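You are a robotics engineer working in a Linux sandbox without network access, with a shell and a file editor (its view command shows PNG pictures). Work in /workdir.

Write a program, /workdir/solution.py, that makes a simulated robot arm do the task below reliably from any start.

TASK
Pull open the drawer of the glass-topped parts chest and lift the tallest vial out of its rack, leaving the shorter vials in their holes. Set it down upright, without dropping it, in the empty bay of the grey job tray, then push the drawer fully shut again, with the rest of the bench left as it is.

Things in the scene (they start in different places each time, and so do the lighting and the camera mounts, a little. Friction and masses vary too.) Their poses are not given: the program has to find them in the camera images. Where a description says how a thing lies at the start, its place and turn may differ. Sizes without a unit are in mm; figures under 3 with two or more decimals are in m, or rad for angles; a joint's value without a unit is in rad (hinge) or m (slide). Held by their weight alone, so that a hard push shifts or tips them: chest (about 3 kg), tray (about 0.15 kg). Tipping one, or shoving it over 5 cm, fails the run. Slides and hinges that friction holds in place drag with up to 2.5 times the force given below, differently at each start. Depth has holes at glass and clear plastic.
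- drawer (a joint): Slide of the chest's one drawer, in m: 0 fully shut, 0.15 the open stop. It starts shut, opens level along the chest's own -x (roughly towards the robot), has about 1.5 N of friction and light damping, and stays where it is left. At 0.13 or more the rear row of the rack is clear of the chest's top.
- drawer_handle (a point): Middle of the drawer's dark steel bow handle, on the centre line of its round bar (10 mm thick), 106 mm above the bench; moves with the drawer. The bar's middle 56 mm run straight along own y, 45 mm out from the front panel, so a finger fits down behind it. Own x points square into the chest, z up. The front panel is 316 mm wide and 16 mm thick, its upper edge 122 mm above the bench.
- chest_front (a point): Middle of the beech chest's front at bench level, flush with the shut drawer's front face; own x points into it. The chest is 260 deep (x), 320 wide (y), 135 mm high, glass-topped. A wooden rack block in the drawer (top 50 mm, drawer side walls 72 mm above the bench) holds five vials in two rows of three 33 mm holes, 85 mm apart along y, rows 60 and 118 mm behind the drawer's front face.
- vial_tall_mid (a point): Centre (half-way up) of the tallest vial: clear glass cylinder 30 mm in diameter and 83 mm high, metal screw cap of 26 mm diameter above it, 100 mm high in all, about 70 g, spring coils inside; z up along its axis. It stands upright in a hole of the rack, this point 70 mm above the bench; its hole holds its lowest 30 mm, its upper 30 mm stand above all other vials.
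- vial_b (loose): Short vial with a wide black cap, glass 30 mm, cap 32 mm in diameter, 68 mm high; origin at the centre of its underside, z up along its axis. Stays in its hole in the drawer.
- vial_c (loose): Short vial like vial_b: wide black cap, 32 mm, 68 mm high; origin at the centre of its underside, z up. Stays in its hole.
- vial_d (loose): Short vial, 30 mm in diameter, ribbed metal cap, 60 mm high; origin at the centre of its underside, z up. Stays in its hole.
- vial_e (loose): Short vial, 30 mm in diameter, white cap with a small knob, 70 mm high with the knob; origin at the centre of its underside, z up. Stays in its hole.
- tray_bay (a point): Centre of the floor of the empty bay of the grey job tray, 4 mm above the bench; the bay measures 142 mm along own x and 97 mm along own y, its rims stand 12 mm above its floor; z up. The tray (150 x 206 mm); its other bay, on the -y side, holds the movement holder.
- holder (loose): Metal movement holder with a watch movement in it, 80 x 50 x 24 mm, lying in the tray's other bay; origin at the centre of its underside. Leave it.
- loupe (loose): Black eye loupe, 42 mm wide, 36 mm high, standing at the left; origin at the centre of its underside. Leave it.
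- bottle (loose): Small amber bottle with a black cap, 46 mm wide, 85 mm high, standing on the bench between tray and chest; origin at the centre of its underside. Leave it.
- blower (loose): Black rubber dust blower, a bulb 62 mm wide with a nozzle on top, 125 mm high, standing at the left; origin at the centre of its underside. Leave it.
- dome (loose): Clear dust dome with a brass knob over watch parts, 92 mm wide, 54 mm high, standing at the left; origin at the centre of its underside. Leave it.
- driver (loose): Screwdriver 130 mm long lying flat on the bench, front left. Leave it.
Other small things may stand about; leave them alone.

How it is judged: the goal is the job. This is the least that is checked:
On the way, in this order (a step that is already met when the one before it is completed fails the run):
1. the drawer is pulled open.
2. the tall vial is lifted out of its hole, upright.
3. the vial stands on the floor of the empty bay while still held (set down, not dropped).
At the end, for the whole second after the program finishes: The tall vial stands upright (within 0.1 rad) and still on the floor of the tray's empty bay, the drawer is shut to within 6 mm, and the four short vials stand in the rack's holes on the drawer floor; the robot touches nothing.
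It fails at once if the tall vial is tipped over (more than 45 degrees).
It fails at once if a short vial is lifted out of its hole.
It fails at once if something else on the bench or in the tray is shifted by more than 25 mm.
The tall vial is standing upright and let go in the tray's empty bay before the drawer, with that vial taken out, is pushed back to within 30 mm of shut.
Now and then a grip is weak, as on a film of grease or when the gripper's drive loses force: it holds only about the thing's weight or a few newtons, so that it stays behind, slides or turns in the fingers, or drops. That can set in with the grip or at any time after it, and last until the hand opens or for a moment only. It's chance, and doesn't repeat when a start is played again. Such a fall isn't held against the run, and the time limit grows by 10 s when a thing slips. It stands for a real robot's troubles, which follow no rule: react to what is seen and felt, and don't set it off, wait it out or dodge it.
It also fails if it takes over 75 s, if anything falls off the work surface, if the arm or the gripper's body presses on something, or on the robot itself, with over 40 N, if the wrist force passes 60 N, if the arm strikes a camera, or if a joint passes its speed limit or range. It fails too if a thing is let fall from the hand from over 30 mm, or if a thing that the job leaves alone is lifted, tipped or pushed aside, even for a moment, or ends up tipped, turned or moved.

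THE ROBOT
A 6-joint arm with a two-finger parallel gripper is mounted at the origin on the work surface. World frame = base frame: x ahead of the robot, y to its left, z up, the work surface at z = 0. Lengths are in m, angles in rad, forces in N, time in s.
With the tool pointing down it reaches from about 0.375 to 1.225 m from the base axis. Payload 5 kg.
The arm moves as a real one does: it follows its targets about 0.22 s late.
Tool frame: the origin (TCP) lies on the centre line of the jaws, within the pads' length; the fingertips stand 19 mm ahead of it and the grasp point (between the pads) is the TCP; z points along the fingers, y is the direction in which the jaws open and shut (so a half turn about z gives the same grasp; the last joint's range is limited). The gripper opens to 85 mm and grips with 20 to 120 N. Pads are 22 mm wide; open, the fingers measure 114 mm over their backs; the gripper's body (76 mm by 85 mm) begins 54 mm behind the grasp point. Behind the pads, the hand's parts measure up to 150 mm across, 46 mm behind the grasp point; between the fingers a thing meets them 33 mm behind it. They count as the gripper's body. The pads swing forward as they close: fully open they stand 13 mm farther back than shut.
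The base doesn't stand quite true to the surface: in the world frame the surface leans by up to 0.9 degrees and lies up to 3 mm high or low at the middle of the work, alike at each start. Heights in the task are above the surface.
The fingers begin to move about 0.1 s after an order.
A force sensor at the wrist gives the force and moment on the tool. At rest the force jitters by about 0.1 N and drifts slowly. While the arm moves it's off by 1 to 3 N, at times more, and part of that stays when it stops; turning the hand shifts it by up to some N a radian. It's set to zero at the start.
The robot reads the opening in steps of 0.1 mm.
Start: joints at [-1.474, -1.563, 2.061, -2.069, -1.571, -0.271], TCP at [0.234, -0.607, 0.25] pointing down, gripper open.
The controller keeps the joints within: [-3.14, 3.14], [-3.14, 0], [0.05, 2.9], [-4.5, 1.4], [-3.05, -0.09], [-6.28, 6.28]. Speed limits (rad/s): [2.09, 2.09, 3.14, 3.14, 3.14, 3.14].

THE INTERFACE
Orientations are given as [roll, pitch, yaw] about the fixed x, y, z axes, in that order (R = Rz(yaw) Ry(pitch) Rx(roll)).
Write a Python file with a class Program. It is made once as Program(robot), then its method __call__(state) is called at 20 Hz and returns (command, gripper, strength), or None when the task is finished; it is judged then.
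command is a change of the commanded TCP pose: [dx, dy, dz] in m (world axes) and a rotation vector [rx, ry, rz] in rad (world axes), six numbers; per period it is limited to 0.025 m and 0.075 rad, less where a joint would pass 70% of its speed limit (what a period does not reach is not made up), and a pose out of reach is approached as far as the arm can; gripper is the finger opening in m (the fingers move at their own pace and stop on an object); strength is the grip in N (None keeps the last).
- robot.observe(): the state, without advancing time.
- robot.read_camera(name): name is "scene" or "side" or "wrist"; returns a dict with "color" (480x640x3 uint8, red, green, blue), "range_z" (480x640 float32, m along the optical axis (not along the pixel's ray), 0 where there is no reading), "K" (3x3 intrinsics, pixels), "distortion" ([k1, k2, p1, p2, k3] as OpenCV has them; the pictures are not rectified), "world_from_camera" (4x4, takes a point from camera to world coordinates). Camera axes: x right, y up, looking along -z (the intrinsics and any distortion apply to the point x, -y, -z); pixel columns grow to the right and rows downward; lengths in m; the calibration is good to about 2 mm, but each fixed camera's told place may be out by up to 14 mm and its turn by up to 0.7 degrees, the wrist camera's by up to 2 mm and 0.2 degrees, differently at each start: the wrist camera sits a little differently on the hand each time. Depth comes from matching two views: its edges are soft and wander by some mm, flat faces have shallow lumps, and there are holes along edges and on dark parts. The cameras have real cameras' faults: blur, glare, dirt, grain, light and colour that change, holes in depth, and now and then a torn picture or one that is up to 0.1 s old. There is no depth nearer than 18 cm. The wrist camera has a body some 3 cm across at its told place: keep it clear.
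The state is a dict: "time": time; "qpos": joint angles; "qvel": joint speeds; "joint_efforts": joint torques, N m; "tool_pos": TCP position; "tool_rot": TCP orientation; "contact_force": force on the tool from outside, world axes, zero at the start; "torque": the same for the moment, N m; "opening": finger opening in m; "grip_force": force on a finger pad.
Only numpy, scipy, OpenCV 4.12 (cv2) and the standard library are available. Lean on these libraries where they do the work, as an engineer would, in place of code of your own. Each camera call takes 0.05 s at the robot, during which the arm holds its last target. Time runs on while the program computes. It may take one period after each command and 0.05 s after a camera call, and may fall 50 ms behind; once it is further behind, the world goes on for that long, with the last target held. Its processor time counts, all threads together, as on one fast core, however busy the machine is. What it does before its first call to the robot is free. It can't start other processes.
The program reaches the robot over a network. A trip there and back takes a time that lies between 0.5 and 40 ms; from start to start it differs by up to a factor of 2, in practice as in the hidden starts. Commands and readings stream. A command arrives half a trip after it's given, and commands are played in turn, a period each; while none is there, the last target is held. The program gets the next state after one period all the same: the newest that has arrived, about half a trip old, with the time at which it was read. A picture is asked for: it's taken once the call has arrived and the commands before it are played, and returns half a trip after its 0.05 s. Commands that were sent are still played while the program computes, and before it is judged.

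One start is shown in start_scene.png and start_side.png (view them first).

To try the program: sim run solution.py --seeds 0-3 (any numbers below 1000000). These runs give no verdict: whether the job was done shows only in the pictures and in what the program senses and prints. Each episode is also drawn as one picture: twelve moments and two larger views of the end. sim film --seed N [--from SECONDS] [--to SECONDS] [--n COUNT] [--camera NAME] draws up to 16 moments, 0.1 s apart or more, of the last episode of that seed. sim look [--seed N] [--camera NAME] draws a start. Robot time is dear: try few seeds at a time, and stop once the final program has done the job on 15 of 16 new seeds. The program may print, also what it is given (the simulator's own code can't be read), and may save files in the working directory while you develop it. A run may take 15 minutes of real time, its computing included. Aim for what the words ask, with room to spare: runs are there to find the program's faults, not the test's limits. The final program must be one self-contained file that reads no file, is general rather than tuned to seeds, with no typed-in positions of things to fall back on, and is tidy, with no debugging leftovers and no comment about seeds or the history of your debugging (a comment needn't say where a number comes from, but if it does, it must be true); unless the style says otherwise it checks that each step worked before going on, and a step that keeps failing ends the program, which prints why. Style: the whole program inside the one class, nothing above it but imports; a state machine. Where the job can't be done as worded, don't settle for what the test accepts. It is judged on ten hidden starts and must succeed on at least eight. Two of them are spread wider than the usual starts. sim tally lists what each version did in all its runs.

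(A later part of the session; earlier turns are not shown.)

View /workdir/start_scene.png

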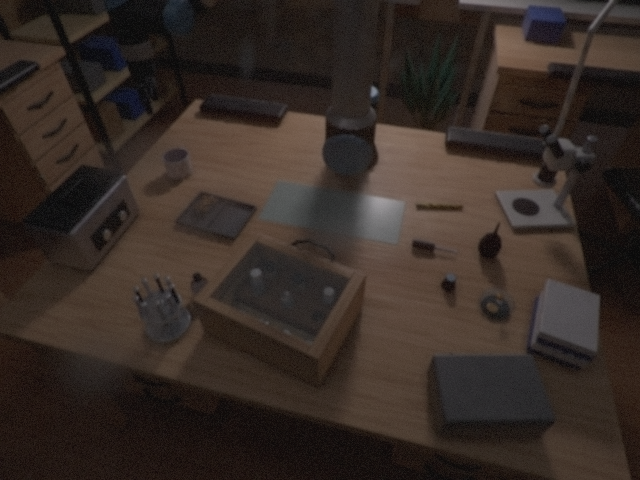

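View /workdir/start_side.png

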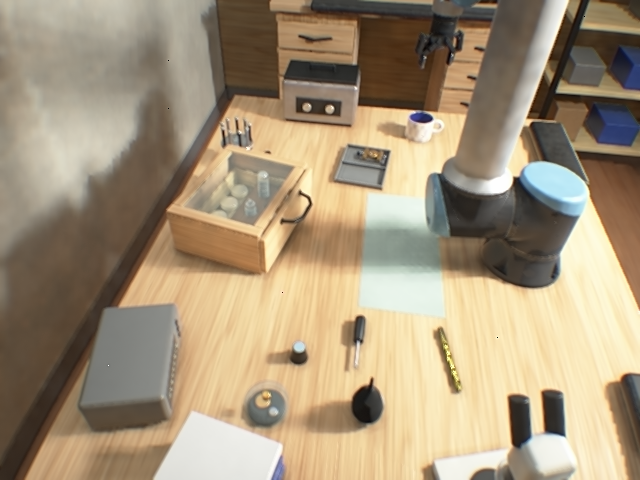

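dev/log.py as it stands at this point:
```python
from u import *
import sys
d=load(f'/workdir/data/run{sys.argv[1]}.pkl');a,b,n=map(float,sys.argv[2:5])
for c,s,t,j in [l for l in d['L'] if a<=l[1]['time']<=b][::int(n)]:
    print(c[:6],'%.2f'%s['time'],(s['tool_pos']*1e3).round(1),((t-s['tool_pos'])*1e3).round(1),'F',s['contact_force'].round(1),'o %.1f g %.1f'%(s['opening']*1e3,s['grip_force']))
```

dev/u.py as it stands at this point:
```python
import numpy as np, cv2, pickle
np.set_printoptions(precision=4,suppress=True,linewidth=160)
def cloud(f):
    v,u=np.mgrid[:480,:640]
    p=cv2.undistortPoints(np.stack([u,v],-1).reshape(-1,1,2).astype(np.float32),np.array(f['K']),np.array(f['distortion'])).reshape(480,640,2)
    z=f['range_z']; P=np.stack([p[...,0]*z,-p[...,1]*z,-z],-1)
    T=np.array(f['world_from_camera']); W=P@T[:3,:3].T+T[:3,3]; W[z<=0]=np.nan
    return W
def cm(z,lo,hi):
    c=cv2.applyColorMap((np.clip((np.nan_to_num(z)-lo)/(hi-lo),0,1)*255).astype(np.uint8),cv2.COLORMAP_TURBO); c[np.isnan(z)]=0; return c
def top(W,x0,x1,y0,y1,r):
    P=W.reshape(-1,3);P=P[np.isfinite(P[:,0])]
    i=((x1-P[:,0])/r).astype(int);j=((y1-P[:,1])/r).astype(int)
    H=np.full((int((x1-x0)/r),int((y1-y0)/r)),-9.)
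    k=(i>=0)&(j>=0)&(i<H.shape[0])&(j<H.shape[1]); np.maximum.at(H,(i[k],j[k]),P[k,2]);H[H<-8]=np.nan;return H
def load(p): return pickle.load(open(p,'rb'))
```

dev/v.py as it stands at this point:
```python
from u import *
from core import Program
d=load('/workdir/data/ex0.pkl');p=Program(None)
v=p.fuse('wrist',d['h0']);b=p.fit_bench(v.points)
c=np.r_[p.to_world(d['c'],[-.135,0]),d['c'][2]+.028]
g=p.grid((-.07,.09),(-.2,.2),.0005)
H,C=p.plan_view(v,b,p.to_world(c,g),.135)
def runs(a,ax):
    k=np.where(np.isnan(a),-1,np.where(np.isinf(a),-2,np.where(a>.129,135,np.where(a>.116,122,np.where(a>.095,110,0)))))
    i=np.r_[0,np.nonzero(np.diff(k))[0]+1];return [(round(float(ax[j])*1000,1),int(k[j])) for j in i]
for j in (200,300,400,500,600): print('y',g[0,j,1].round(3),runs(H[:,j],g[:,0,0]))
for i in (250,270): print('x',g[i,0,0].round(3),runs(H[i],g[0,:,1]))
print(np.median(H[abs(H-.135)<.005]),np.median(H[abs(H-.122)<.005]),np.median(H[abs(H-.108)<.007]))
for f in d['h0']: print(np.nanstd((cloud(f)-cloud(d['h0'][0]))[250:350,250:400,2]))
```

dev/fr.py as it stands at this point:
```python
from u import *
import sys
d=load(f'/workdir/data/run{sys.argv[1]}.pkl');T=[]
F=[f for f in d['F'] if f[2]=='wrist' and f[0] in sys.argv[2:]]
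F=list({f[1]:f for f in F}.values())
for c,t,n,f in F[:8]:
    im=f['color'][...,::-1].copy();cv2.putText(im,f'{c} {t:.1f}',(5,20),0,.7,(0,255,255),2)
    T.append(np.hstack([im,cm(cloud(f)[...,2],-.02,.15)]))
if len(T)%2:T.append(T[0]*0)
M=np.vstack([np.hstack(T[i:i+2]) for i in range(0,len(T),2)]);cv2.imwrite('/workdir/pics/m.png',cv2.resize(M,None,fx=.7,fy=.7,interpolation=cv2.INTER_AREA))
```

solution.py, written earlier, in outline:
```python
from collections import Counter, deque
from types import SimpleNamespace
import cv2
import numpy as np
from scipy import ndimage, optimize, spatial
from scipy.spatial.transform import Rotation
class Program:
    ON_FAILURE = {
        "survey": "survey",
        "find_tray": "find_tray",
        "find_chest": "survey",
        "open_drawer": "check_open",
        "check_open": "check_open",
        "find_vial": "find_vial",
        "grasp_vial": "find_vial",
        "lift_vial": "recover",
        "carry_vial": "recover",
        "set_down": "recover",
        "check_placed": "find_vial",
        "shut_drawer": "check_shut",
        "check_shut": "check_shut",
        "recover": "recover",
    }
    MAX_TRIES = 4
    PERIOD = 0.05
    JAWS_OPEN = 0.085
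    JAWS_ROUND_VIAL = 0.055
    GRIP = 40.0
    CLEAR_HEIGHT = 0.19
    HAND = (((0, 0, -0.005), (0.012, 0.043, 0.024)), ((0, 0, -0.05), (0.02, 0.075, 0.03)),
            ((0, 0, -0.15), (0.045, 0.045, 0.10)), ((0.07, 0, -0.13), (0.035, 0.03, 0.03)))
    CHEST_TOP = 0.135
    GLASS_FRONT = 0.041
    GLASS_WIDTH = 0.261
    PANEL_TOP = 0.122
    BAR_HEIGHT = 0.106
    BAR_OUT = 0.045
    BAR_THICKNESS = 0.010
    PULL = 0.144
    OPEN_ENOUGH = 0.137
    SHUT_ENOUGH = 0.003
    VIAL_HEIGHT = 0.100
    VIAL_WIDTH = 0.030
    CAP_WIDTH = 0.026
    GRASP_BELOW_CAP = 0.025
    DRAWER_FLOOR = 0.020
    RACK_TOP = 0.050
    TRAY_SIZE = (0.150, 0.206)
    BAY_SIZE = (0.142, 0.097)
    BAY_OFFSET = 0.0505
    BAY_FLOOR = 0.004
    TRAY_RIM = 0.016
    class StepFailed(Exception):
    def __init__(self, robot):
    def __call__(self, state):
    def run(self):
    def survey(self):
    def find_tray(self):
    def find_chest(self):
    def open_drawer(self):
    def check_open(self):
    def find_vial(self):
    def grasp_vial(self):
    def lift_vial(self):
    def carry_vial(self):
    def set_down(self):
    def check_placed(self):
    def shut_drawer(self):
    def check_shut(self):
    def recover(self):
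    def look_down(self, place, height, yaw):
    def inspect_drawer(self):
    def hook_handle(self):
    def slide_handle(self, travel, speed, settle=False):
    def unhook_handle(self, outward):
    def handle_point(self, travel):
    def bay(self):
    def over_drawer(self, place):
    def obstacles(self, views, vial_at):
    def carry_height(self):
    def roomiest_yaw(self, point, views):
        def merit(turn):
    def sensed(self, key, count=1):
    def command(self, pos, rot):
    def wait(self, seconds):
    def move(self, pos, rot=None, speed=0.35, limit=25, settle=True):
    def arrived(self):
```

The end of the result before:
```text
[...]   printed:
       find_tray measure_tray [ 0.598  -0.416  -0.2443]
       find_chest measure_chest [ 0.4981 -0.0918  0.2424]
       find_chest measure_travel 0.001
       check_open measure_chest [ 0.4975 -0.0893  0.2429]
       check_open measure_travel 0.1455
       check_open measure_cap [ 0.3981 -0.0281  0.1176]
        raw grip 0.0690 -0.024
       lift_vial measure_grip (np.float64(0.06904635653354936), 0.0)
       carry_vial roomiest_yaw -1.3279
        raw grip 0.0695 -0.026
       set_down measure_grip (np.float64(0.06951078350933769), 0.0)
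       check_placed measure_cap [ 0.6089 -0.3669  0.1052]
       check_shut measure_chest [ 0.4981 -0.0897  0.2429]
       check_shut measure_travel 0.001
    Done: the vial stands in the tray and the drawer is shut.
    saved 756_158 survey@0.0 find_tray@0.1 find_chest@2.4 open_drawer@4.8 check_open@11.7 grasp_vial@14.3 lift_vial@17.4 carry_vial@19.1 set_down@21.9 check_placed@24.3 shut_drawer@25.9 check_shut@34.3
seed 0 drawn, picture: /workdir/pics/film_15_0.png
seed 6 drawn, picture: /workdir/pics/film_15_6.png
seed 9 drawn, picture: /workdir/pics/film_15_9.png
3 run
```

```bash
cd /workdir; python3 dev/log.py 756_158 4.3 5 2; python3 dev/log.py 756_158 7.5 12.5 6;  python3 dev/log.py 756_158 17 18.2 3; python3 dev/log.py 756_158 22.8 24.3 2
cat > dev/v.py <<'E'
from u import *
import sys; sys.path.insert(0,'/workdir')
from solution import Program
d=load('/workdir/data/run756_158.pkl')
class R:
    def read_camera(s,n): return s.f
r=R();p=Program(r);p.chest=d['chest']
for c,t,n,f in d['F']:
    if c in('find_chest','check_open','check_shut'):
        r.f=f;v=p.look('wrist');print(c,f['world_from_camera'][:3,3],v.bench,p.measure_chest(v),np.median(v.height[abs(v.height-.135)<.007]))
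E
python3 dev/v.py;  python3 dev/fr.py 756_158 find_tray find_chest check_open lift_vial set_down check_placed
```

View /workdir/pics/m.png

```text
find_c 4.30 [ 479.1 -128.1  283.8] [-13.4  40.5   3.7] F [-1.8  3.6  0.8] o 85.0 g 0.0
find_c 4.40 [ 472.7 -108.2  285.8] [-7.  20.6  1.8] F [-1.6  4.5 -0.2] o 85.0 g 0.0
find_c 4.50 [468.7 -96.4 286.8] [-3.   8.7  0.7] F [-2.3  5.1  0.1] o 85.0 g 0.0
find_c 4.60 [466.9 -91.1 287.3] [-1.2  3.4  0.2] F [-1.7  3.8 -0.2] o 85.0 g 0.0
find_c 4.70 [466.2 -89.  287.5] [-0.5  1.3  0. ] F [-1.4  2.9 -0.1] o 85.0 g 0.0
open_d 4.80 [465.9 -88.2 287.5] [-0.2  0.4 -0.6] F [-1.5  2.8 -0. ] o 85.0 g 0.0
open_d 7.54 [ 453.5 -103.   136.9] [ -0.1   0.1 -21.1] F [-0.5 -0.7 -0.3] o 32.0 g 0.0
open_d 7.84 [ 453.4 -102.9  114.7] [ 0.   0.1 -6.9] F [ 0.5  0.  -1.2] o 32.0 g 0.0
open_d 8.14 [ 453.4 -102.9  108.2] [ 0.   0.  -0.4] F [-0.3 -0.4 -0.2] o 32.0 g 0.0
open_d 8.44 [ 453.4 -102.9  107.9] [-0.2 -0.  -0. ] F [-0.3 -0.6 -0.2] o 18.0 g 0.0
open_d 8.74 [ 452.6 -103.1  107.9] [-4.  -0.9 -0.1] F [-0.3  0.   0. ] o 18.0 g 0.0
open_d 9.04 [ 448.1 -104.2  107.9] [-3.2 -0.7 -0.1] F [ 1.8 -0.5 -1.8] o 18.0 g 1.1
open_d 9.34 [ 442.5 -105.6  107.9] [-16.1  -3.9  -0.1] F [ 2.7  0.6 -2.3] o 18.0 g 1.3
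open_d 9.64 [ 423.4 -110.4  107.8] [-20.1  -4.9  -0.1] F [ 1.8  0.4 -2.3] o 18.0 g 1.3
open_d 9.94 [ 400.5 -116.1  107.7] [-20.4  -4.9  -0.2] F [ 2.6 -1.  -2.2] o 18.0 g 1.3
open_d 10.24 [ 377.5 -121.9  107.7] [-20.5  -4.8  -0.3] F [ 3.3 -1.5 -2.4] o 18.0 g 1.3
open_d 10.54 [ 354.4 -127.7  107.7] [-20.5  -4.7  -0.4] F [ 2.9 -2.  -1.2] o 18.0 g 1.3
open_d 10.84 [ 331.2 -133.5  107.7] [-18.2  -4.1  -0.4] F [ 3.4 -2.6 -0.3] o 18.0 g 1.3
open_d 11.14 [ 313.8 -137.7  107.5] [-3.1 -0.4 -0.3] F [ 1.6 -1.9  1.1] o 18.0 g 1.0
open_d 11.44 [ 311.3 -138.2  107.4] [ 3.3  1.  -0.2] F [-0.4 -0.6  0.5] o 18.0 g 0.0
check_ 11.74 [ 314.2 -137.3  107.3] [0.4 0.1 2. ] F [-0.2 -0.5 -0.2] o 28.0 g 0.0
check_ 12.04 [ 314.5 -137.2  115.8] [ 0.1 -0.  41.4] F [-0.4 -1.5 -1.2] o 28.0 g 0.0
check_ 12.34 [ 315.1 -137.9  162.9] [ 0.4  0.9 24.8] F [-0.   0.3  0.5] o 28.0 g 0.0
grasp_ 17.04 [398.1 -28.1  93.1] [ 0.   0.  -0.4] F [-1.7  2.6 -0.3] o 55.0 g 0.0
grasp_ 17.19 [398.1 -28.1  92.8] [ 0.   0.  -0.1] F [-1.8  3.2  0.2] o 41.8 g 0.0
grasp_ 17.34 [398.2 -28.2  92.8] [-0.1  0.1 -0.1] F [-2.3  3.1  2.8] o 28.9 g 40.9
lift_v 17.49 [398.2 -28.2  92.8] [-0.1  0.1  3.4] F [-2.1  3.1  2.5] o 28.9 g 40.9
lift_v 17.64 [398.  -28.1  93.9] [ 0.1 -0.  10.7] F [-1.3  2.9 -1.1] o 28.9 g 40.6
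lift_v 17.79 [397.9 -28.1  99.1] [ 0.1 -0.  14.6] F [-1.6  2.9 -1.3] o 28.9 g 40.6
lift_v 17.94 [398.  -28.1 107. ] [ 0.   0.  13.8] F [-1.5  2.9 -0.7] o 28.9 g 40.6
lift_v 18.09 [398.1 -28.1 115.2] [-0.   0.1  9.4] F [-1.6  3.  -1.3] o 28.9 g 40.6
set_do 22.81 [ 610.2 -367.   100. ] [  0.    0.  -16.7] F [-1.4 -0.7 -0.5] o 28.9 g 40.6
set_do 22.91 [ 610.2 -367.1   93.4] [  0.    0.1 -13.4] F [-0.6 -0.3 -2. ] o 28.9 g 40.6
set_do 23.01 [ 610.2 -367.    87.4] [ 0.1  0.  -8.1] F [ 0.1 -0.2 -1.1] o 28.9 g 40.6
set_do 23.11 [ 610.1 -366.9   83. ] [ 0.1 -0.1 -3.7] F [-0.7 -1.2 -0.7] o 28.9 g 40.6
set_do 23.21 [ 610.1 -366.9   80.7] [ 0.1 -0.1 -1.4] F [-0.6 -0.6 -1.3] o 28.9 g 40.6
set_do 23.31 [ 610.1 -367.    79.8] [ 0.1 -0.  -0.7] F [-0.3 -0.5 -0.8] o 28.9 g 40.6
set_do 23.41 [ 610.1 -367.    79.4] [ 0.1 -0.  -0.7] F [ 0.1 -0.5 -0.6] o 28.9 g 40.6
set_do 23.51 [ 610.2 -367.    79.3] [0. 0. 0.] F [-0.8  0.1  2.2] o 28.9 g 40.9
set_do 23.61 [ 610.3 -367.2   79.2] [-0.1  0.2  0.1] F [-0.9  0.4  5.4] o 28.9 g 41.2
set_do 23.71 [ 610.3 -367.1   79.2] [-0.1  0.1  0. ] F [-0.1 -0.   1.8] o 28.9 g 40.8
set_do 23.81 [ 610.3 -367.1   79.3] [-0.1  0.1 -0. ] F [ 0.1 -0.3  0.2] o 28.9 g 40.7
set_do 23.91 [ 610.2 -367.    79.3] [-0.  0.  0.] F [-0.1 -0.5  0. ] o 28.9 g 40.7
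set_do 24.01 [ 610.2 -367.1   79.2] [0. 0. 0.] F [ 0.  -0.4  0.2] o 34.8 g 0.0
set_do 24.11 [ 610.2 -367.1   79.3] [0. 0. 0.] F [-0.3 -0.4  0.1] o 49.6 g 0.0
set_do 24.21 [ 610.2 -367.1   79.3] [ 0.  0. -0.] F [-0.3 -0.5 -0.2] o 55.0 g 0.0
find_chest [ 0.5438 -0.0728  0.4113] [ 0.0052 -0.0037 -0.0049] [ 0.4982 -0.0923  0.2428] 0.13604294
find_chest [ 0.5438 -0.0725  0.4113] [ 0.0051 -0.0038 -0.0049] [ 0.4982 -0.0923  0.2428] 0.13609233
find_chest [ 0.5437 -0.0724  0.4113] [ 0.0053 -0.0038 -0.005 ] [ 0.4983 -0.0923  0.2428] 0.13603659
check_open [ 0.5424 -0.0878  0.4113] [ 0.006  -0.0038 -0.0052] [ 0.4975 -0.0894  0.2428] 0.13593003
check_open [ 0.5425 -0.0877  0.4113] [ 0.0062 -0.0038 -0.0053] [ 0.4975 -0.0894  0.2431] 0.13594306
check_open [ 0.5425 -0.0877  0.4113] [ 0.0059 -0.0039 -0.0052] [ 0.4975 -0.0893  0.2429] 0.13599971
check_shut [ 0.542  -0.0852  0.4113] [ 0.0055 -0.0037 -0.005 ] [ 0.4987 -0.0922  0.2436] 0.13594455
check_shut [ 0.542  -0.0851  0.4113] [ 0.0052 -0.0037 -0.0049] [ 0.4979 -0.0894  0.2429] 0.13601449
check_shut [ 0.542  -0.0851  0.4113] [ 0.0054 -0.0037 -0.005 ] [ 0.4986 -0.0921  0.2421] 0.13595805
```

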